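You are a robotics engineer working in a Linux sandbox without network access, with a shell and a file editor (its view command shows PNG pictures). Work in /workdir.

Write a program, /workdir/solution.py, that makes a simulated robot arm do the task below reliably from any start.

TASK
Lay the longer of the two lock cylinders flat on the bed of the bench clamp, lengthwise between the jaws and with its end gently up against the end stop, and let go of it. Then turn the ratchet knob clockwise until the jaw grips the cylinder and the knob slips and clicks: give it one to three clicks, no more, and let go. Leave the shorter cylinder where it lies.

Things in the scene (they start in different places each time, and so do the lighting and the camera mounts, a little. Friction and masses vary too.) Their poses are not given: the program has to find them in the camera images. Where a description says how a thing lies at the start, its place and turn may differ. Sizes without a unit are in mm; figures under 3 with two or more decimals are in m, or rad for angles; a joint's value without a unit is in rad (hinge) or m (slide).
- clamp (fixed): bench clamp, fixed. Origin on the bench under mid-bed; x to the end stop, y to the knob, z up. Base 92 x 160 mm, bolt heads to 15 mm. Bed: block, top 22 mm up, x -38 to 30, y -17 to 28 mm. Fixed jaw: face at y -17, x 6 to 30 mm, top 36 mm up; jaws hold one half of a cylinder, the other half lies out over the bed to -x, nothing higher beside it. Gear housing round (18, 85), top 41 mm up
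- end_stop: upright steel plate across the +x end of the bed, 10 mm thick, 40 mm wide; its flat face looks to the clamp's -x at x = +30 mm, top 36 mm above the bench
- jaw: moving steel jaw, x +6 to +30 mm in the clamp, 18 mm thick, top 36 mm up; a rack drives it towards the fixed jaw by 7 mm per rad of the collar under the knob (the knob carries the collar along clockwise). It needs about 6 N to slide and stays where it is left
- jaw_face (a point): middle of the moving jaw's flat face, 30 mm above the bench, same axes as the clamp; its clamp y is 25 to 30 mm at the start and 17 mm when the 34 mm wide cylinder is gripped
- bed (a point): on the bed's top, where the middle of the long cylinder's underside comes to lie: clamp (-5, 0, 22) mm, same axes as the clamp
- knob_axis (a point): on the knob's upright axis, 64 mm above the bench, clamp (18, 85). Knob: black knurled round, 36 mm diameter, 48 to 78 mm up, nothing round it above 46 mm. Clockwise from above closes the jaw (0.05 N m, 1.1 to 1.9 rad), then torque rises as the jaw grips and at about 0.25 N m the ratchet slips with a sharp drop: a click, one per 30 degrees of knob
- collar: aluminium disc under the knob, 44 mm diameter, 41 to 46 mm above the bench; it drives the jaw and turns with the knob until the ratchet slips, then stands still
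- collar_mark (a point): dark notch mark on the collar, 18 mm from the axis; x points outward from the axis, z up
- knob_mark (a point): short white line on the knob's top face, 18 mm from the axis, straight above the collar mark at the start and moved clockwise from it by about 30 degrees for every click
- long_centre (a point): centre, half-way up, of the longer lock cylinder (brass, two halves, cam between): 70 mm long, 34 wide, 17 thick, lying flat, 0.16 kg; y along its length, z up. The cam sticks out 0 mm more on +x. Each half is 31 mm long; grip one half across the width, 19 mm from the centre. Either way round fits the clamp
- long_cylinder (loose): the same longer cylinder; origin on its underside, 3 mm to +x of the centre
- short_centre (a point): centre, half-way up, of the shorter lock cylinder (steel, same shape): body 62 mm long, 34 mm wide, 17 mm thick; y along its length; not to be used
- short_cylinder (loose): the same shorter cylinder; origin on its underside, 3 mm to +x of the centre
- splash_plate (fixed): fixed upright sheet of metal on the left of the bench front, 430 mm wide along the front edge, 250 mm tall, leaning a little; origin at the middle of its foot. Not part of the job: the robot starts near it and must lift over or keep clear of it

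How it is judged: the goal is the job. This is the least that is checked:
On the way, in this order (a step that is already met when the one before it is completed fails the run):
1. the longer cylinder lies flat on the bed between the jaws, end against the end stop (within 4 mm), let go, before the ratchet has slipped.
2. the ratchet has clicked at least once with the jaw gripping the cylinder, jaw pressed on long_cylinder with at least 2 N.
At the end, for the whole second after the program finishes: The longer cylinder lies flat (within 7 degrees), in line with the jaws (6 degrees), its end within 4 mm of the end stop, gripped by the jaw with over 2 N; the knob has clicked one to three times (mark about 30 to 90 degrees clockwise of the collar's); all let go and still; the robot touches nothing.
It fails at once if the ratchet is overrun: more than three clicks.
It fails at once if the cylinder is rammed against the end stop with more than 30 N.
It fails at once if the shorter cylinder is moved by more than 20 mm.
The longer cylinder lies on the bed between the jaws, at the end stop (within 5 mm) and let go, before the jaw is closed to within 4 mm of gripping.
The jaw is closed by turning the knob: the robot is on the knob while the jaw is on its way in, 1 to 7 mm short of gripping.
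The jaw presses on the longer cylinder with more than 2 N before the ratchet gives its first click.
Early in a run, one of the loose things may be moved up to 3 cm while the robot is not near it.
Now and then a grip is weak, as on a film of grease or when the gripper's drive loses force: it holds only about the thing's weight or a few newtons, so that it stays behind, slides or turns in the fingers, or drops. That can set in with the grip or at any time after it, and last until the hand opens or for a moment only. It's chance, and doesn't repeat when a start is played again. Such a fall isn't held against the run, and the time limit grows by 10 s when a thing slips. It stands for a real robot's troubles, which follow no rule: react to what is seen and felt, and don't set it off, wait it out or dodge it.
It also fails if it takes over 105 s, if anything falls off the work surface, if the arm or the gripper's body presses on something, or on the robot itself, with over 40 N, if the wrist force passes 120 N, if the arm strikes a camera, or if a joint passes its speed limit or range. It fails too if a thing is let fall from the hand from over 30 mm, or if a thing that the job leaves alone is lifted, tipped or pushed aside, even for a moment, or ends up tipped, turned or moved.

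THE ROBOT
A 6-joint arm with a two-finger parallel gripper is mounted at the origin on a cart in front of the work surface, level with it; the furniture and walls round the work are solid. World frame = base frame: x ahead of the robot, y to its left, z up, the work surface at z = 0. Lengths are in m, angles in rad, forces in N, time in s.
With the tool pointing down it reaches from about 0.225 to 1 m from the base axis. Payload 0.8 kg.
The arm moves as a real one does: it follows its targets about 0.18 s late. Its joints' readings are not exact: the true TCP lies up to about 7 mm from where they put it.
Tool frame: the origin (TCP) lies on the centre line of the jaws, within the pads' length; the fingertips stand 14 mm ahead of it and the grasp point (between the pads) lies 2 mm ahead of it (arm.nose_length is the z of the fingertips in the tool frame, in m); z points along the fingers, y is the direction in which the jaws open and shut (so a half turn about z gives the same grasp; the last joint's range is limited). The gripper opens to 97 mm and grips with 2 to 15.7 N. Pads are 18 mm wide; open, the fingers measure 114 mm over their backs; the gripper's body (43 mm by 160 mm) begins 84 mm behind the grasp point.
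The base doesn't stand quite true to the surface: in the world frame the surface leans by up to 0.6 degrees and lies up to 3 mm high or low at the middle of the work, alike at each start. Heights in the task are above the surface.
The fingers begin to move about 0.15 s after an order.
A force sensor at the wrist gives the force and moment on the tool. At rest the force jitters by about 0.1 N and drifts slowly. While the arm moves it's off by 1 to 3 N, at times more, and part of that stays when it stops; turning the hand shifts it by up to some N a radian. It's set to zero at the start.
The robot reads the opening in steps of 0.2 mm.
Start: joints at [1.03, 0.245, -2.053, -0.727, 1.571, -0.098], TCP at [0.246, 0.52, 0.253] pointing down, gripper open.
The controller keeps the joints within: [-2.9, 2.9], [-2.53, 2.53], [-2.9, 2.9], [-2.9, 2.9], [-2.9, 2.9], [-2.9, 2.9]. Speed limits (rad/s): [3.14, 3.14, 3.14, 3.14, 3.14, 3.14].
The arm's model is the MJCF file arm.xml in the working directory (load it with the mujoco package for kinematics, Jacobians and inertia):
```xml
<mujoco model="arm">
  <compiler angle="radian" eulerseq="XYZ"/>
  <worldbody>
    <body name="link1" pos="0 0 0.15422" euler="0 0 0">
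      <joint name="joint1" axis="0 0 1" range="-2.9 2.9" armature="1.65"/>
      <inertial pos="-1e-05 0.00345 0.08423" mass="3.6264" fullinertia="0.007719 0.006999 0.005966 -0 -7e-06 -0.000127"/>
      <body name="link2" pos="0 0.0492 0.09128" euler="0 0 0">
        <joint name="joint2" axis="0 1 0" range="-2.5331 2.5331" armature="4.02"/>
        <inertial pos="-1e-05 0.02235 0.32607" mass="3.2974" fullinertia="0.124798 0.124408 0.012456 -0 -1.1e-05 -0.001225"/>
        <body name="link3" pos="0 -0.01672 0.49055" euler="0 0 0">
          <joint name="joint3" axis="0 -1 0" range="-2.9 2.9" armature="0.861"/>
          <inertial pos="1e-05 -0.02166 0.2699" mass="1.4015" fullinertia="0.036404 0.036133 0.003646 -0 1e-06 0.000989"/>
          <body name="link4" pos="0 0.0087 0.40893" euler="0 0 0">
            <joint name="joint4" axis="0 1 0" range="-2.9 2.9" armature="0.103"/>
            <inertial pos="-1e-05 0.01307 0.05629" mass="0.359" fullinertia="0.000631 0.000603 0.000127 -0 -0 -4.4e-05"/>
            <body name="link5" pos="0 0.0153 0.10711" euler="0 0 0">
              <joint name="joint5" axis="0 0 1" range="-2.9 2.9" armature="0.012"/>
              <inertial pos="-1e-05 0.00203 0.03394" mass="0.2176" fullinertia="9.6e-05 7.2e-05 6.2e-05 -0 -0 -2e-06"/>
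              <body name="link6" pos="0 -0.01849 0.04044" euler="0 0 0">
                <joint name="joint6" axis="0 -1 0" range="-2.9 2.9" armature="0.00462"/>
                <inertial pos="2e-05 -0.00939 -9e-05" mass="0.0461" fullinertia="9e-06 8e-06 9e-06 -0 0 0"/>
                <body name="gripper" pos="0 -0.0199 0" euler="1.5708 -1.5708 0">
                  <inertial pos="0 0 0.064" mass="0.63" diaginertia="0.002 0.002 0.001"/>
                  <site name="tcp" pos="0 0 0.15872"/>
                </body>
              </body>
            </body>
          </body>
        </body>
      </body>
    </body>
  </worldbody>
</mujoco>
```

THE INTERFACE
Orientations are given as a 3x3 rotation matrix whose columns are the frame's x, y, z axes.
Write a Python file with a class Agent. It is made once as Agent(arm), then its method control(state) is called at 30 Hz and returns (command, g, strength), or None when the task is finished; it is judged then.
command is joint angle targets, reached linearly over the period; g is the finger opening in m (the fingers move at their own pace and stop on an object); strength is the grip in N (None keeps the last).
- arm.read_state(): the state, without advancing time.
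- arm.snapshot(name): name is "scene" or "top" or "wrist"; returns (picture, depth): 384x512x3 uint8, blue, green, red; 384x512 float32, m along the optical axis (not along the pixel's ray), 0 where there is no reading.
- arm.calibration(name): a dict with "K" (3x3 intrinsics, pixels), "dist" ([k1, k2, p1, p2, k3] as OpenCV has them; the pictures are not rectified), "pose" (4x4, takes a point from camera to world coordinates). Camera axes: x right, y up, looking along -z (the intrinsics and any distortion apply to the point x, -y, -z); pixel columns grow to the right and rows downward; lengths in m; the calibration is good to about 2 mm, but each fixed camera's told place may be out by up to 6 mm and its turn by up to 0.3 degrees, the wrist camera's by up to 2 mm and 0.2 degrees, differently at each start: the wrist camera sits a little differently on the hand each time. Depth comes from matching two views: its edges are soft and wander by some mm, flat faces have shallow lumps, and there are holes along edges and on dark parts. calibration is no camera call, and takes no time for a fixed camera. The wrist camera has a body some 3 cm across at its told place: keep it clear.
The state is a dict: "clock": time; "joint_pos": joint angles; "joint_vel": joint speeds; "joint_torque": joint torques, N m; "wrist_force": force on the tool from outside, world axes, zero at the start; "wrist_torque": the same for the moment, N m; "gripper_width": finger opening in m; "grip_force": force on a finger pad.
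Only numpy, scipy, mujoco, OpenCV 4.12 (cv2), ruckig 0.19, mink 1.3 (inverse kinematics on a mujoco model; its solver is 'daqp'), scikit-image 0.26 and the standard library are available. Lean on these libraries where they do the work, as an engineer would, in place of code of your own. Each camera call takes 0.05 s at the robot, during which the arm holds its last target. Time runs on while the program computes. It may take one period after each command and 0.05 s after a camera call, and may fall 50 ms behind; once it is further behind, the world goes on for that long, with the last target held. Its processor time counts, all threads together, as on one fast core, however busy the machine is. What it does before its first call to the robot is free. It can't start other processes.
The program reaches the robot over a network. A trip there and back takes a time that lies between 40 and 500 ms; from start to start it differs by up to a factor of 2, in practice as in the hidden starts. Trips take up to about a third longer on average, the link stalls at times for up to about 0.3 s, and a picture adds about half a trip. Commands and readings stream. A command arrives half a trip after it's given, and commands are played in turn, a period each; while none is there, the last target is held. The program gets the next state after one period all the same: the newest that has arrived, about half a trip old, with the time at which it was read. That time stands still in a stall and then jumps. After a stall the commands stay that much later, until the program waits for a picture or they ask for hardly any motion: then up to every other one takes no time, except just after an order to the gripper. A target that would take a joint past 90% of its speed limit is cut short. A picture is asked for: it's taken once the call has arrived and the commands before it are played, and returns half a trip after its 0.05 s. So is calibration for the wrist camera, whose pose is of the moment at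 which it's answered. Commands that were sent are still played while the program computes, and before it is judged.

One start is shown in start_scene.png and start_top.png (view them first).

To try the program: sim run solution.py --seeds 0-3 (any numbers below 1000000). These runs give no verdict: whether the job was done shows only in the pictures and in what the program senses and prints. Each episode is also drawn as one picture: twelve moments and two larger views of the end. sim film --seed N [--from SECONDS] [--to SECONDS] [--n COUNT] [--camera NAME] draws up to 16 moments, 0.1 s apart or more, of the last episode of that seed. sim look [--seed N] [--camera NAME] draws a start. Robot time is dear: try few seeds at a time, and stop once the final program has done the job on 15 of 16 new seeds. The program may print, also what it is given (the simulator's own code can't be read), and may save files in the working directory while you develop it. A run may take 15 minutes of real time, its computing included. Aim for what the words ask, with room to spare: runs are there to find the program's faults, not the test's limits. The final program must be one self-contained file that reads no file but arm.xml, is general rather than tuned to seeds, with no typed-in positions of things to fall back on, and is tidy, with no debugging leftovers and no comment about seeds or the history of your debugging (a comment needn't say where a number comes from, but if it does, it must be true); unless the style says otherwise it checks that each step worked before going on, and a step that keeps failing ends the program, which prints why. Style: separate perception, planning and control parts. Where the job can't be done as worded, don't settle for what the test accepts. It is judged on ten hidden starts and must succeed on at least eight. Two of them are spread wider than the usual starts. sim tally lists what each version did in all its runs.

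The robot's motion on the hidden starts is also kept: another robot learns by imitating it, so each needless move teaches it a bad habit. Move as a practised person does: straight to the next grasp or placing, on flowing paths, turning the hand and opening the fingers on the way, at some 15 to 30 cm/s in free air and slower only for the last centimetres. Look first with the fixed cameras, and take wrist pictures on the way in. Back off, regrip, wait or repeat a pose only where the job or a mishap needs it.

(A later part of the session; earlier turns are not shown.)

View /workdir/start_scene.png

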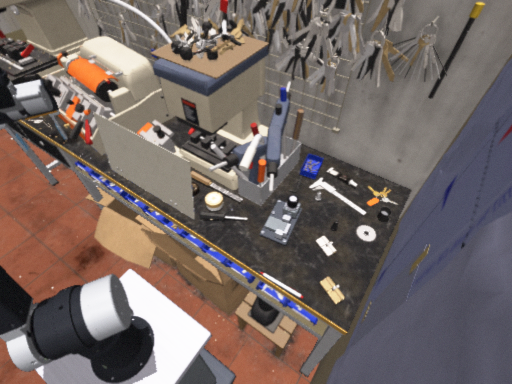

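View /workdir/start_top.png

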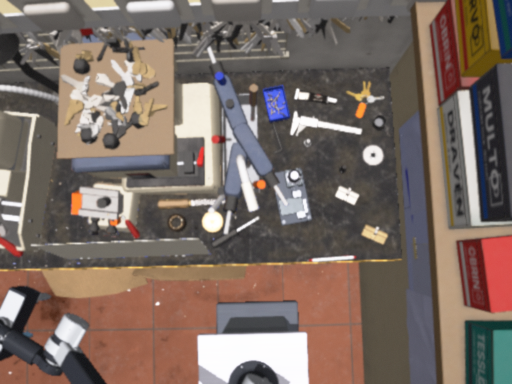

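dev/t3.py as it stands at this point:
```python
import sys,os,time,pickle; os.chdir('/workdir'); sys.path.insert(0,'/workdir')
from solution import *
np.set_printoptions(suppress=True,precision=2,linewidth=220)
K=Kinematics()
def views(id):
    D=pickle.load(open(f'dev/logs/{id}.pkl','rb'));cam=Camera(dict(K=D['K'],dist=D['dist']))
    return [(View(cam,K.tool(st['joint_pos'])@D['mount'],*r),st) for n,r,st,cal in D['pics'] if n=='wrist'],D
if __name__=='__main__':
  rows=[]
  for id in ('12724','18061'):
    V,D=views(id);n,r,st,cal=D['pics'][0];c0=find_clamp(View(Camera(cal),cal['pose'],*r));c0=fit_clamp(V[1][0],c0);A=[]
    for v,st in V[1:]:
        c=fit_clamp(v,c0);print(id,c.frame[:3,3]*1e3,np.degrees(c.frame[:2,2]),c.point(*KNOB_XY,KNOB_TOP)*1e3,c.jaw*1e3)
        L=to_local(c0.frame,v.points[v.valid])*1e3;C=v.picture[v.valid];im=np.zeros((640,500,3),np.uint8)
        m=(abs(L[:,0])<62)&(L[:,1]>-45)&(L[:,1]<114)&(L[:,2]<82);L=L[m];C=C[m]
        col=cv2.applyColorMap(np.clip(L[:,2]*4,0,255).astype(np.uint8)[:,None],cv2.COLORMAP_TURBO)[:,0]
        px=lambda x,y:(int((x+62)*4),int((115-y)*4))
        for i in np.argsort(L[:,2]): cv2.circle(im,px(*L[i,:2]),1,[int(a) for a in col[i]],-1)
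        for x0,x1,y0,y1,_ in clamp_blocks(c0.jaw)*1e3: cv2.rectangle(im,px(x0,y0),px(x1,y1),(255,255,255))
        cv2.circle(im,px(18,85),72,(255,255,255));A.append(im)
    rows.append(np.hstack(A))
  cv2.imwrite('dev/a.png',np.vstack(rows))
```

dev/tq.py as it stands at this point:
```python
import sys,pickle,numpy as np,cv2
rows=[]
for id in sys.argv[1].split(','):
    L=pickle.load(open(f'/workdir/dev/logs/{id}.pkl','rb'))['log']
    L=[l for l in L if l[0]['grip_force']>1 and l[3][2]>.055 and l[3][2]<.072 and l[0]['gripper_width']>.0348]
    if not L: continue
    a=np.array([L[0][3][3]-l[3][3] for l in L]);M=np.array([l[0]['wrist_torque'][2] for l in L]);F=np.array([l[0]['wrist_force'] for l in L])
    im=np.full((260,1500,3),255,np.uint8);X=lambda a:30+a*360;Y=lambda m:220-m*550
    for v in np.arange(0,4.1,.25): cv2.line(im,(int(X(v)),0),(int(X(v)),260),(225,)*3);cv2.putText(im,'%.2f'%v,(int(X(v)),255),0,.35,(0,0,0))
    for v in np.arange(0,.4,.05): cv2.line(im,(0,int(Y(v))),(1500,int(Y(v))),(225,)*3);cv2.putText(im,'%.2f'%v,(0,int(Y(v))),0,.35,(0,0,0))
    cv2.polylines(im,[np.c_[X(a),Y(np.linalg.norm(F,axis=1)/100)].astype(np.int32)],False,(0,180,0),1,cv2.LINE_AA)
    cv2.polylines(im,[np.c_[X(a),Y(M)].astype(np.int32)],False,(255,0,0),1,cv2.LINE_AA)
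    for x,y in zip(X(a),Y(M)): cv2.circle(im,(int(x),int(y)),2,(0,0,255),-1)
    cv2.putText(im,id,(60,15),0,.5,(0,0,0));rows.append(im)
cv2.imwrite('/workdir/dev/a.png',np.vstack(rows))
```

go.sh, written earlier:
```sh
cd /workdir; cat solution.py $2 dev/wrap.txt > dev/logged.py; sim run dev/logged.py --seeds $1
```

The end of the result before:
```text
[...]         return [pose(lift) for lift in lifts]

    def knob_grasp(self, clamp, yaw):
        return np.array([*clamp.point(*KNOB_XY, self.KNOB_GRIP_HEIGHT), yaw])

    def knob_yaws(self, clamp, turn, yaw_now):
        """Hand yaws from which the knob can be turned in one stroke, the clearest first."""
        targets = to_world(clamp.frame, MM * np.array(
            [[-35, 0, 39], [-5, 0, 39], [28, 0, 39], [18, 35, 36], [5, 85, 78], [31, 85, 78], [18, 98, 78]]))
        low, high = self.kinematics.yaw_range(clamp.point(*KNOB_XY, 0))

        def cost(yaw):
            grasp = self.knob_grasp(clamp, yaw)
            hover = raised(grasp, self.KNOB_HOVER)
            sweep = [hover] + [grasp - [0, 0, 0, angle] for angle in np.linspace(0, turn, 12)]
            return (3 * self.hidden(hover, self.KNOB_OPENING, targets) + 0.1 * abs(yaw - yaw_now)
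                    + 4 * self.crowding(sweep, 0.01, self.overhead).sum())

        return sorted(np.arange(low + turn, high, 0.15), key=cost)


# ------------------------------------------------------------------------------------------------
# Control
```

```bash
cd /workdir; sim run solution.py --seeds 2000-2007 | sed 's/(forces smoothed.*limit)//'
```

```text
seed 2000: ran (20.26 s, 0.32 s of it while the program computed)
  peaks : {'wrist_N': 13.43, 'joint_speed': 0.45}
  printed:
     12.7 s: cylinder laid: 0.2 mm from the stop, 3.1 mm aside, -0.1 mm up, tilt 0.7 deg, skew 0.0 deg
     18.8 s: 2 clicks felt, knob 62 deg past the collar, jaw at 16.8 mm
     18.8 s: done; cylinder 0.0 mm from the stop, 0.4 mm aside, -0.1 mm up, tilt 1.7 deg, skew 0.2 deg
seed 2001: ran (20.37 s, 0.28 s of it while the program computed)
  peaks : {'wrist_N': 32.65, 'joint_speed': 0.45}
  printed:
     12.8 s: cylinder laid: 0.1 mm from the stop, 3.5 mm aside, -0.3 mm up, tilt 0.4 deg, skew 0.9 deg
     18.9 s: 2 clicks felt, knob 60 deg past the collar, jaw at 17.0 mm
     18.9 s: done; cylinder -0.7 mm from the stop, 0.5 mm aside, -0.1 mm up, tilt 0.6 deg, skew 0.4 deg
seed 2002: ran (20.35 s, 0.33 s of it while the program computed)
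  peaks : {'wrist_N': 16.76, 'joint_speed': 0.45}
  printed:
     13.0 s: cylinder laid: -0.1 mm from the stop, 2.3 mm aside, -0.3 mm up, tilt 1.4 deg, skew 0.8 deg
     18.9 s: 2 clicks felt, knob 58 deg past the collar, jaw at 16.5 mm
     18.9 s: done; cylinder -0.3 mm from the stop, 0.6 mm aside, -0.1 mm up, tilt 0.7 deg, skew 0.9 deg
seed 2003: ran (28.72 s, 0.49 s of it while the program computed)
  peaks : {'wrist_N': 11.9, 'joint_speed': 0.51}
  printed:
     13.1 s: the cylinder is not seated (2.7 mm from the stop, 2.8 mm aside, -0.2 mm up, tilt 0.5 deg, skew 0.4 deg)
     21.8 s: cylinder laid: -0.1 mm from the stop, 4.5 mm aside, -0.3 mm up, tilt 0.1 deg, skew 0.5 deg
     27.3 s: 2 clicks felt, knob 58 deg past the collar, jaw at 16.8 mm
     27.3 s: done; cylinder -0.5 mm from the stop, 0.0 mm aside, -0.2 mm up, tilt 0.5 deg, skew 0.0 deg
seed 2004: ran (21.07 s, 0.36 s of it while the program computed)
  peaks : {'wrist_N': 17.05, 'joint_speed': 0.45}
  printed:
     13.4 s: cylinder laid: 0.1 mm from the stop, 2.3 mm aside, -0.2 mm up, tilt 0.7 deg, skew 0.6 deg
     19.6 s: 2 clicks felt, knob 61 deg past the collar, jaw at 16.2 mm
     19.6 s: done; cylinder 0.2 mm from the stop, 0.3 mm aside, -0.3 mm up, tilt 1.7 deg, skew 0.5 deg
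seed 2005: ran (20.32 s, 0.32 s of it while the program computed)
  peaks : {'wrist_N': 7.12, 'joint_speed': 0.45}
  printed:
     12.9 s: cylinder laid: -0.3 mm from the stop, 3.8 mm aside, -0.2 mm up, tilt 0.8 deg, skew 0.5 deg
     18.9 s: 2 clicks felt, knob 59 deg past the collar, jaw at 16.8 mm
     18.9 s: done; cylinder -0.9 mm from the stop, 0.3 mm aside, -0.3 mm up, tilt 0.7 deg, skew 0.2 deg
seed 2006: ran (21.74 s, 0.37 s of it while the program computed)
  peaks : {'wrist_N': 8.99, 'joint_speed': 0.45}
  printed:
     13.9 s: cylinder laid: -0.7 mm from the stop, 3.1 mm aside, -0.3 mm up, tilt 1.5 deg, skew 1.5 deg
     20.3 s: 2 clicks felt, knob 60 deg past the collar, jaw at 16.5 mm
     20.3 s: done; cylinder -0.3 mm from the stop, 0.2 mm aside, -0.4 mm up, tilt 1.2 deg, skew 0.2 deg
seed 2007: ran (21.39 s, 0.3 s of it while the program computed)
  peaks : {'wrist_N': 16.34, 'joint_speed': 0.49}
  printed:
     13.8 s: cylinder laid: 0.5 mm from the stop, 3.7 mm aside, -0.2 mm up, tilt 0.6 deg, skew 0.6 deg
     19.9 s: 2 clicks felt, knob 49 deg past the collar, jaw at 16.8 mm
     19.9 s: done; cylinder -1.0 mm from the stop, -0.2 mm aside, -0.2 mm up, tilt 0.8 deg, skew 0.3 deg
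seed 2000 drawn, picture: /workdir/pics/film_48_2000.png
seed 2001 drawn, picture: /workdir/pics/film_48_2001.png
seed 2002 drawn, picture: /workdir/pics/film_48_2002.png
seed 2003 drawn, picture: /workdir/pics/film_48_2003.png
seed 2004 drawn, picture: /workdir/pics/film_48_2004.png
seed 2005 drawn, picture: /workdir/pics/film_48_2005.png
seed 2006 drawn, picture: /workdir/pics/film_48_2006.png
seed 2007 drawn, picture: /workdir/pics/film_48_2007.png
8 run
```

```bash
cd /workdir; bash dev/go.sh 2003,2007 | grep -v drawn; sim film --seed 2003 --from 9 --to 12 --n 4 --camera wrist >/dev/null
```

```text
seed 2003: ran (19.63 s, 0.3 s of it while the program computed)
  peaks (forces smoothed over 0.04 s; joint_speed as a share of its limit): {'wrist_N': 10.52, 'joint_speed': 0.51}
  printed:
    log 11772
     12.8 s: cylinder laid: -1.0 mm from the stop, 4.1 mm aside, -0.3 mm up, tilt 0.6 deg, skew 0.4 deg
     18.3 s: 2 clicks felt, knob 59 deg past the collar, jaw at 17.0 mm
     18.3 s: done; cylinder -0.2 mm from the stop, 0.6 mm aside, -0.2 mm up, tilt 0.3 deg, skew 0.1 deg
seed 2007: ran (21.99 s, 0.53 s of it while the program computed)
  peaks (forces smoothed over 0.04 s; joint_speed as a share of its limit): {'wrist_N': 12.44, 'joint_speed': 0.5}
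  printed:
    log 00996
     14.4 s: cylinder laid: -0.2 mm from the stop, 3.3 mm aside, -0.2 mm up, tilt 1.0 deg, skew 0.2 deg
     20.6 s: 2 clicks felt, knob 55 deg past the collar, jaw at 16.5 mm
     20.6 s: done; cylinder -1.0 mm from the stop, -0.4 mm aside, -0.2 mm up, tilt 0.3 deg, skew 0.4 deg
2 run
```

```bash
cd /workdir/dev; cat > t11.py <<'E'
from t3 import *
np.set_printoptions(suppress=True,precision=1,linewidth=250)
for id in sys.argv[1].split(','):
    V,D=views(id);L=D['log'];n,r,st,cal=D['pics'][0];c=find_clamp(View(Camera(cal),cal['pose'],*r));v,st=V[1];T=K.tool(st['joint_pos']);y=fit_cylinder(v,T[:3,3],.06);p,e=clamp_points(v,T,st['gripper_width'],y);c.frame=fit_clamp(p,e,c);h=np.linalg.inv(T)@y
    o=[]
    for s,cm,g,m in L:
        se=Seat.of(K.tool(s['joint_pos'])@h,c)
        if st['clock']<s['clock']<st['clock']+3.5 and se.lift<.005 and s['gripper_width']<.034: o.append((se.gap*1e3,-(s['wrist_force']-st['wrist_force'])@c.frame[:3,0]))
    o=np.array(o);print(id,'\n',o[::2,0],'\n',o[::2,1])
A=[]
for id in ('00996','68193'):
    V,D=views(id);A+=[cv2.resize(v.picture[170:300,180:310],None,fx=3,fy=3) for v,_ in V[2:]]
cv2.imwrite('dev/b.png',np.hstack(A))
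E
python t11.py 11772,00996,87769,04024,62485,60492,52155,68193; python tq.py 00996,68193
```

View /workdir/dev/a.png

View /workdir/dev/b.png

```text
11772 
 [ 4.8  4.9  5.   5.2  5.4  5.3  4.8  4.2  3.3  2.1  1.1  0.5  0.1  0.   0.   0.  -0.  -0.  -0. ] 
 [-0.8 -0.2 -0.2 -0.4 -0.2  0.  -0.1  0.3  0.   0.3  0.4  0.2  0.5  1.8  2.7  3.4  4.8  5.6  5.9]
00996 
 [ 6.2  6.2  6.2  6.1  5.7  5.3  4.6  3.8  3.1  2.7  2.2  1.8  1.3  0.9  0.5  0.2 -0.  -0.1 -0.1 -0.1 -0.1 -0.1] 
 [ 0.3 -0.1  0.2  0.3  0.6  0.5  0.6  0.7  0.4  0.6  0.5  0.5  0.4  0.3  0.5  1.   2.2  2.6  2.9  4.1  5.1  5.7]
87769 
 [ 5.8  5.8  5.8  5.5  4.4  3.6  2.9  2.1  1.5  1.   0.5  0.2 -0.2 -0.4 -0.5 -0.5 -0.5 -0.5 -0.5 -0.6] 
 [-0.2 -0.4  0.3  0.4  0.2  0.1  0.2 -0.1 -0.   0.7  0.4  0.2  0.2  1.8  2.6  3.3  4.6  5.7  6.4  6.2]
04024 
 [ 5.3  5.4  5.3  4.7  3.9  3.   2.3  1.6  1.   0.6  0.2 -0.2 -0.3 -0.4 -0.5 -0.5 -0.5 -0.6 -0.5 -0.6 -0.5] 
 [-0.  -0.7 -0.4 -0.   0.1 -0.3 -0.2 -0.2  0.2  0.1  0.1 -0.2  0.7  2.7  3.6  4.8  6.1  6.6  7.   7.3  7.1]
62485 
 [5.6 5.7 5.8 5.7 5.1 4.4 3.8 3.1 2.6 2.1 1.4 0.7 0.4 0.3 0.4 0.3 0.3] 
 [ 0.1  0.2 -0.2  0.2  0.2  0.6  0.4  0.5  0.3  1.2  0.9  0.9  2.6  2.9  4.   5.1  5.7]
60492 
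 [ 3.9  4.   4.1  4.1  3.6  3.   2.3  1.3  0.3 -0.5 -1.2 -1.4 -1.5 -1.5 -1.5 -1.5] 
 [0.5 0.9 0.4 0.4 0.4 1.2 0.5 0.7 0.8 0.5 0.6 2.7 2.8 3.5 4.5 5.4]
52155 
 [ 4.   4.   4.   4.   4.   4.   4.   3.5  2.7  2.1  1.2  0.6 -0.1 -0.6 -0.9 -1.  -1.  -1.  -1.  -1.1 -1.1 -1.1] 
 [-0.3 -0.2  0.  -0.  -0.1 -0.2  0.2 -0.3  0.   0.2  0.1  0.1  0.3  0.   0.7  2.2  3.   4.1  5.2  6.3  6.4  6.6]
68193 
 [6.  6.1 6.1 6.2 5.7 4.8 4.1 3.3 2.7 2.1 2.1 1.3 0.9 0.6 0.5 0.5 0.4 0.4 0.4 0.4 0.3 0.3 0.3 0.3] 
 [ 0.3 -0.1  0.1  0.6  0.4  0.3  0.2  0.2  0.1  0.6  0.7  0.3  0.2  0.6  1.5  2.2  3.1  4.1  5.2  6.7  6.9  6.9  6.9  6.9]
```

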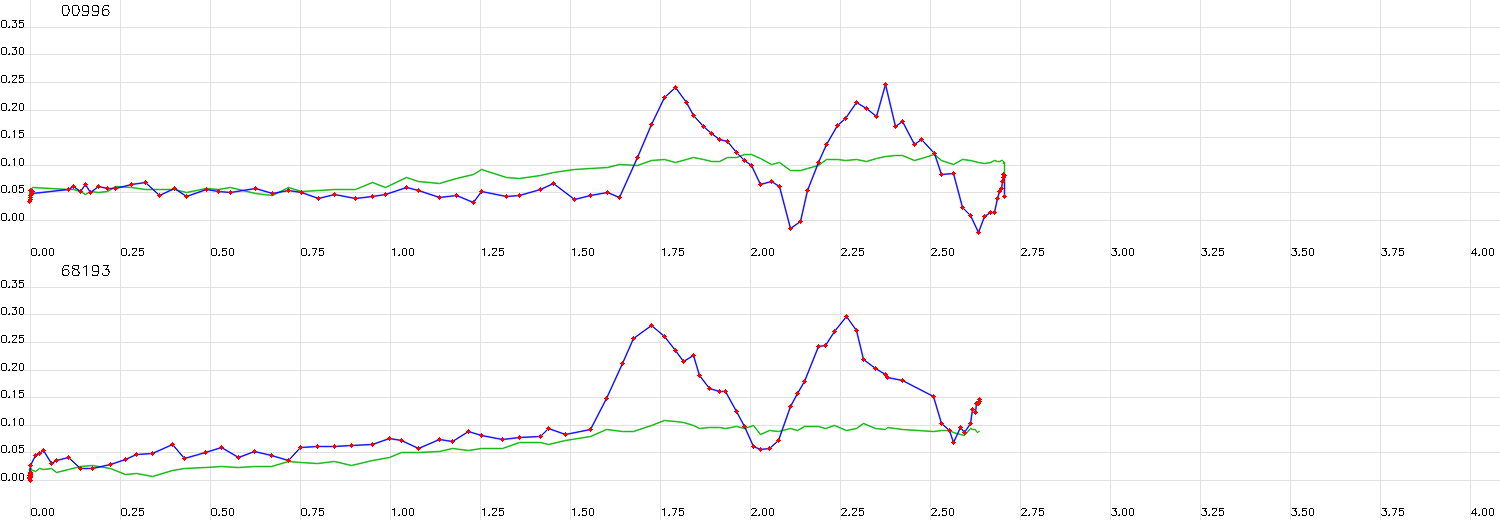

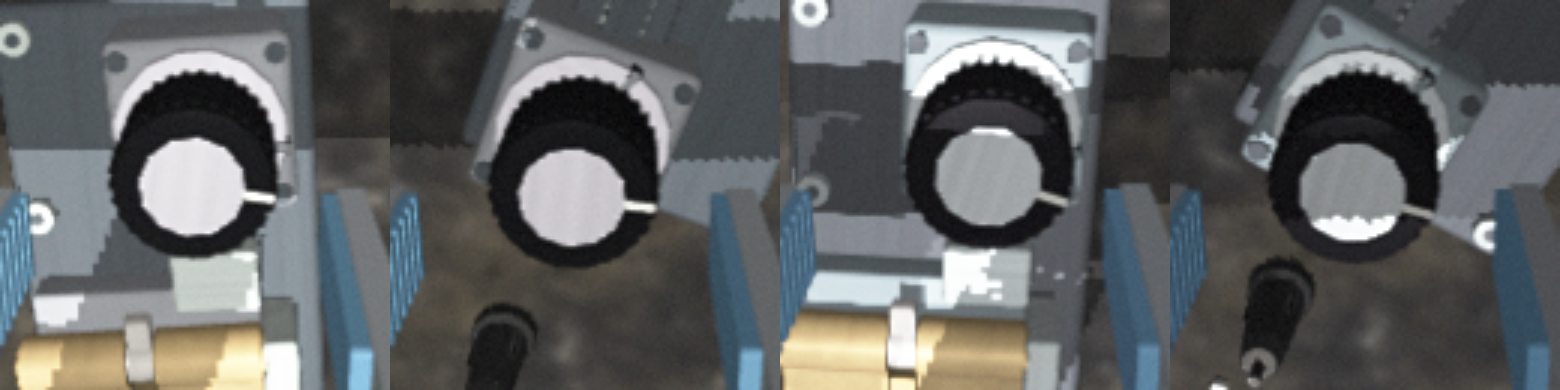

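```bash
cd /workdir; sim run solution.py --seeds 2008-2015 | sed 's/(forces smoothed.*limit)//'; sim tally
```

```text
seed 2008: ran (25.27 s, 0.53 s of it while the program computed)
  peaks : {'wrist_N': 18.47, 'joint_speed': 0.45}
  printed:
      7.8 s: the cylinder slipped out of the fingers
     17.4 s: cylinder laid: -0.2 mm from the stop, 3.4 mm aside, -0.3 mm up, tilt 0.4 deg, skew 0.6 deg
     23.7 s: 2 clicks felt, knob 59 deg past the collar, jaw at 16.5 mm
     23.7 s: done; cylinder -0.0 mm from the stop, 0.3 mm aside, -0.3 mm up, tilt 1.2 deg, skew 0.2 deg
seed 2009: ran (20.56 s, 0.31 s of it while the program computed)
  peaks : {'wrist_N': 21.16, 'joint_speed': 0.45}
  printed:
     13.0 s: cylinder laid: -0.1 mm from the stop, 2.1 mm aside, -0.2 mm up, tilt 0.3 deg, skew 0.1 deg
     19.1 s: 2 clicks felt, knob 55 deg past the collar, jaw at 17.0 mm
     19.1 s: done; cylinder -0.9 mm from the stop, 0.9 mm aside, -0.3 mm up, tilt 0.7 deg, skew 1.0 deg
seed 2010: ran (20.0 s, 0.44 s of it while the program computed)
  peaks : {'wrist_N': 7.8, 'joint_speed': 0.45}
  printed:
     12.7 s: cylinder laid: -0.1 mm from the stop, 2.2 mm aside, -0.1 mm up, tilt 0.6 deg, skew 0.3 deg
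     18.5 s: 2 clicks felt, knob 60 deg past the collar, jaw at 17.0 mm
     18.5 s: done; cylinder 0.2 mm from the stop, 0.3 mm aside, -0.3 mm up, tilt 1.7 deg, skew 0.3 deg
seed 2011: ran (20.44 s, 0.58 s of it while the program computed)
  peaks : {'wrist_N': 12.68, 'joint_speed': 0.45}
  printed:
     12.9 s: cylinder laid: 0.1 mm from the stop, 2.3 mm aside, -0.2 mm up, tilt 1.0 deg, skew 0.0 deg
     18.9 s: 2 clicks felt, knob 58 deg past the collar, jaw at 17.2 mm
     18.9 s: done; cylinder -0.4 mm from the stop, 0.4 mm aside, -0.3 mm up, tilt 1.8 deg, skew 0.0 deg
seed 2012: ran (20.4 s, 0.28 s of it while the program computed)
  peaks : {'wrist_N': 9.96, 'joint_speed': 0.45}
  printed:
     13.0 s: cylinder laid: -0.0 mm from the stop, 2.8 mm aside, -0.2 mm up, tilt 0.6 deg, skew 0.3 deg
     18.9 s: 2 clicks felt, knob 59 deg past the collar, jaw at 16.5 mm
     18.9 s: done; cylinder -0.1 mm from the stop, 0.2 mm aside, -0.1 mm up, tilt 1.6 deg, skew 0.0 deg
seed 2013: ran (20.53 s, 0.33 s of it while the program computed)
  peaks : {'wrist_N': 9.38, 'joint_speed': 0.45}
  printed:
     13.1 s: cylinder laid: -0.1 mm from the stop, 2.8 mm aside, -0.1 mm up, tilt 0.5 deg, skew 0.3 deg
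     19.0 s: 2 clicks felt, knob 59 deg past the collar, jaw at 17.0 mm
     19.0 s: done; cylinder -0.4 mm from the stop, 0.6 mm aside, -0.2 mm up, tilt 2.1 deg, skew 0.4 deg
seed 2014: ran (24.46 s, 0.47 s of it while the program computed)
  peaks : {'wrist_N': 14.25, 'joint_speed': 0.51}
  printed:
     17.0 s: cylinder laid: -0.3 mm from the stop, 2.8 mm aside, -0.4 mm up, tilt 0.8 deg, skew 0.1 deg
     23.0 s: 2 clicks felt, knob 56 deg past the collar, jaw at 17.0 mm
     23.0 s: done; cylinder -1.0 mm from the stop, -0.2 mm aside, -0.3 mm up, tilt 0.9 deg, skew 0.1 deg
seed 2015: ran (20.22 s, 0.26 s of it while the program computed)
  peaks : {'wrist_N': 16.75, 'joint_speed': 0.5}
  printed:
     12.9 s: cylinder laid: 0.4 mm from the stop, 4.3 mm aside, -0.3 mm up, tilt 0.6 deg, skew 0.4 deg
     18.8 s: 2 clicks felt, knob 52 deg past the collar, jaw at 16.8 mm
     18.8 s: done; cylinder -0.3 mm from the stop, -0.5 mm aside, -0.2 mm up, tilt 0.8 deg, skew 0.6 deg
seed 2008 drawn, picture: /workdir/pics/film_58_2008.png
seed 2009 drawn, picture: /workdir/pics/film_58_2009.png
seed 2010 drawn, picture: /workdir/pics/film_58_2010.png
seed 2011 drawn, picture: /workdir/pics/film_58_2011.png
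seed 2012 drawn, picture: /workdir/pics/film_58_2012.png
seed 2013 drawn, picture: /workdir/pics/film_58_2013.png
seed 2014 drawn, picture: /workdir/pics/film_58_2014.png
seed 2015 drawn, picture: /workdir/pics/film_58_2015.png
8 run
version 1, dev/cap.py: 8 runs, on seeds 0-7; peak wrist force 0 N, highest fall 0 mm, largest shift of a thing to be left alone 0 mm
version 2, dev/probe.py: 1 runs, on seeds 3; peak wrist force 1 N, highest fall 0 mm, largest shift of a thing to be left alone 0 mm
version 3, dev/logged.py: 2 runs, on seeds 3-4; peak wrist force 53 N, highest fall 0 mm, largest shift of a thing to be left alone 0 mm
version 4, dev/logged.py: 1 runs, on seeds 3; peak wrist force 1 N, highest fall 0 mm, largest shift of a thing to be left alone 0 mm
version 5, dev/logged.py: 4 runs, on seeds 0-3; peak wrist force 36 N, highest fall 0 mm, largest shift of a thing to be left alone 3 mm
version 6, dev/logged.py: 4 runs, on seeds 0-3; peak wrist force 0 N, highest fall 0 mm, largest shift of a thing to be left alone 0 mm
version 7, dev/logged.py: 4 runs, on seeds 0-3; peak wrist force 84 N, highest fall 16 mm, largest shift of a thing to be left alone 0 mm
version 8, dev/logged.py: 4 runs, on seeds 0-3; peak wrist force 34 N, highest fall 27 mm, largest shift of a thing to be left alone 0 mm
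version 9, dev/logged.py: 6 runs, on seeds 100-105; peak wrist force 43 N, highest fall 1 mm, largest shift of a thing to be left alone 0 mm
version 10, dev/logged.py: 8 runs, on seeds 100-105,2003,2007; peak wrist force 19 N, highest fall 0 mm, largest shift of a thing to be left alone 0 mm
version 11, solution.py as it stands: 16 runs, on seeds 2000-2015; peak wrist force 33 N, highest fall 0 mm, largest shift of a thing to be left alone 0 mm
```

```bash
cd /workdir; sim run solution.py --seeds 2 | sed 's/(forces smoothed.*limit)//'; sim tally | tail -1; sim film --seed 2014 --from 4 --to 19 --n 16 --camera wrist
```

View /workdir/pics/film_58_2008.png

```text
seed 2: ran (20.77 s, 0.39 s of it while the program computed)
  peaks : {'wrist_N': 21.75, 'joint_speed': 0.45}
  printed:
     13.1 s: cylinder laid: 0.1 mm from the stop, 2.2 mm aside, -0.2 mm up, tilt 0.6 deg, skew 0.9 deg
     19.2 s: 2 clicks felt, knob 59 deg past the collar, jaw at 16.8 mm
     19.2 s: done; cylinder -0.4 mm from the stop, 0.6 mm aside, -0.2 mm up, tilt 1.0 deg, skew 0.1 deg
seed 2 drawn, picture: /workdir/pics/film_59_2.png
1 run
version 11, solution.py as it stands: 17 runs, on seeds 2,2000-2015; peak wrist force 33 N, highest fall 0 mm, largest shift of a thing to be left alone 0 mm
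picture: /workdir/pics/part_2_2014.png
```

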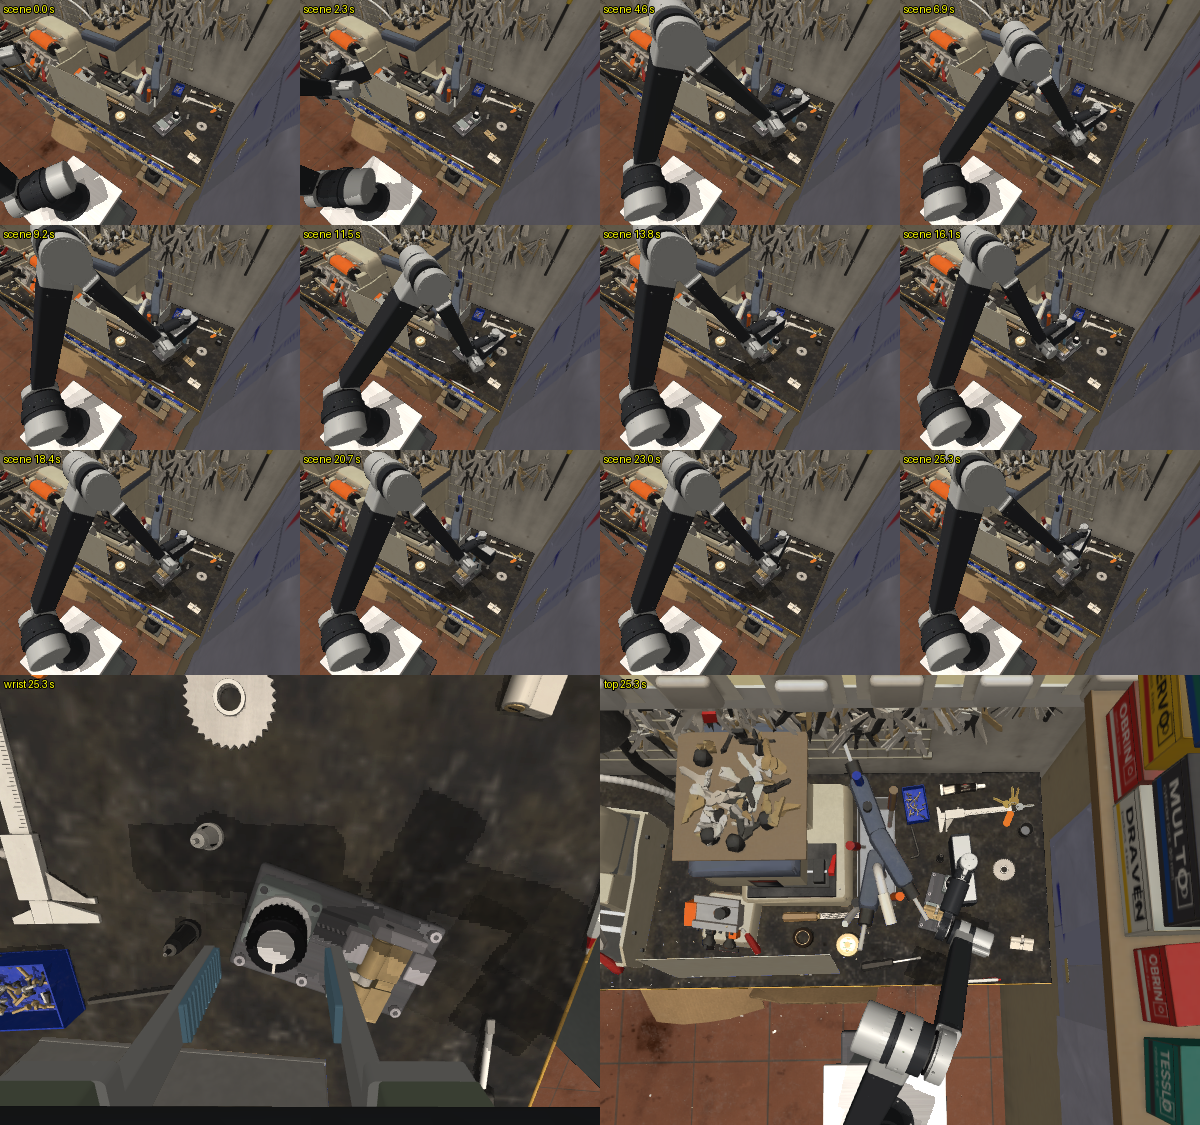

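View /workdir/pics/part_2_2014.png

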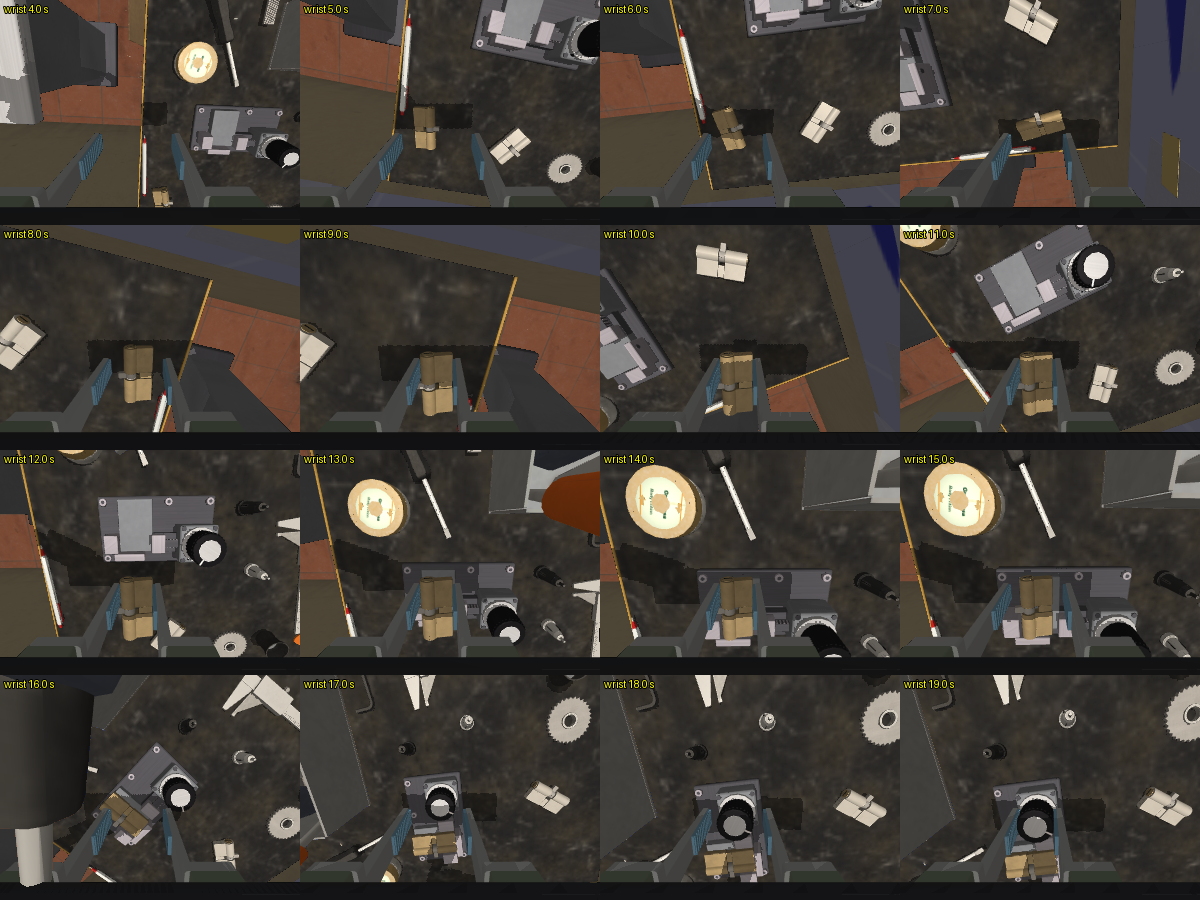

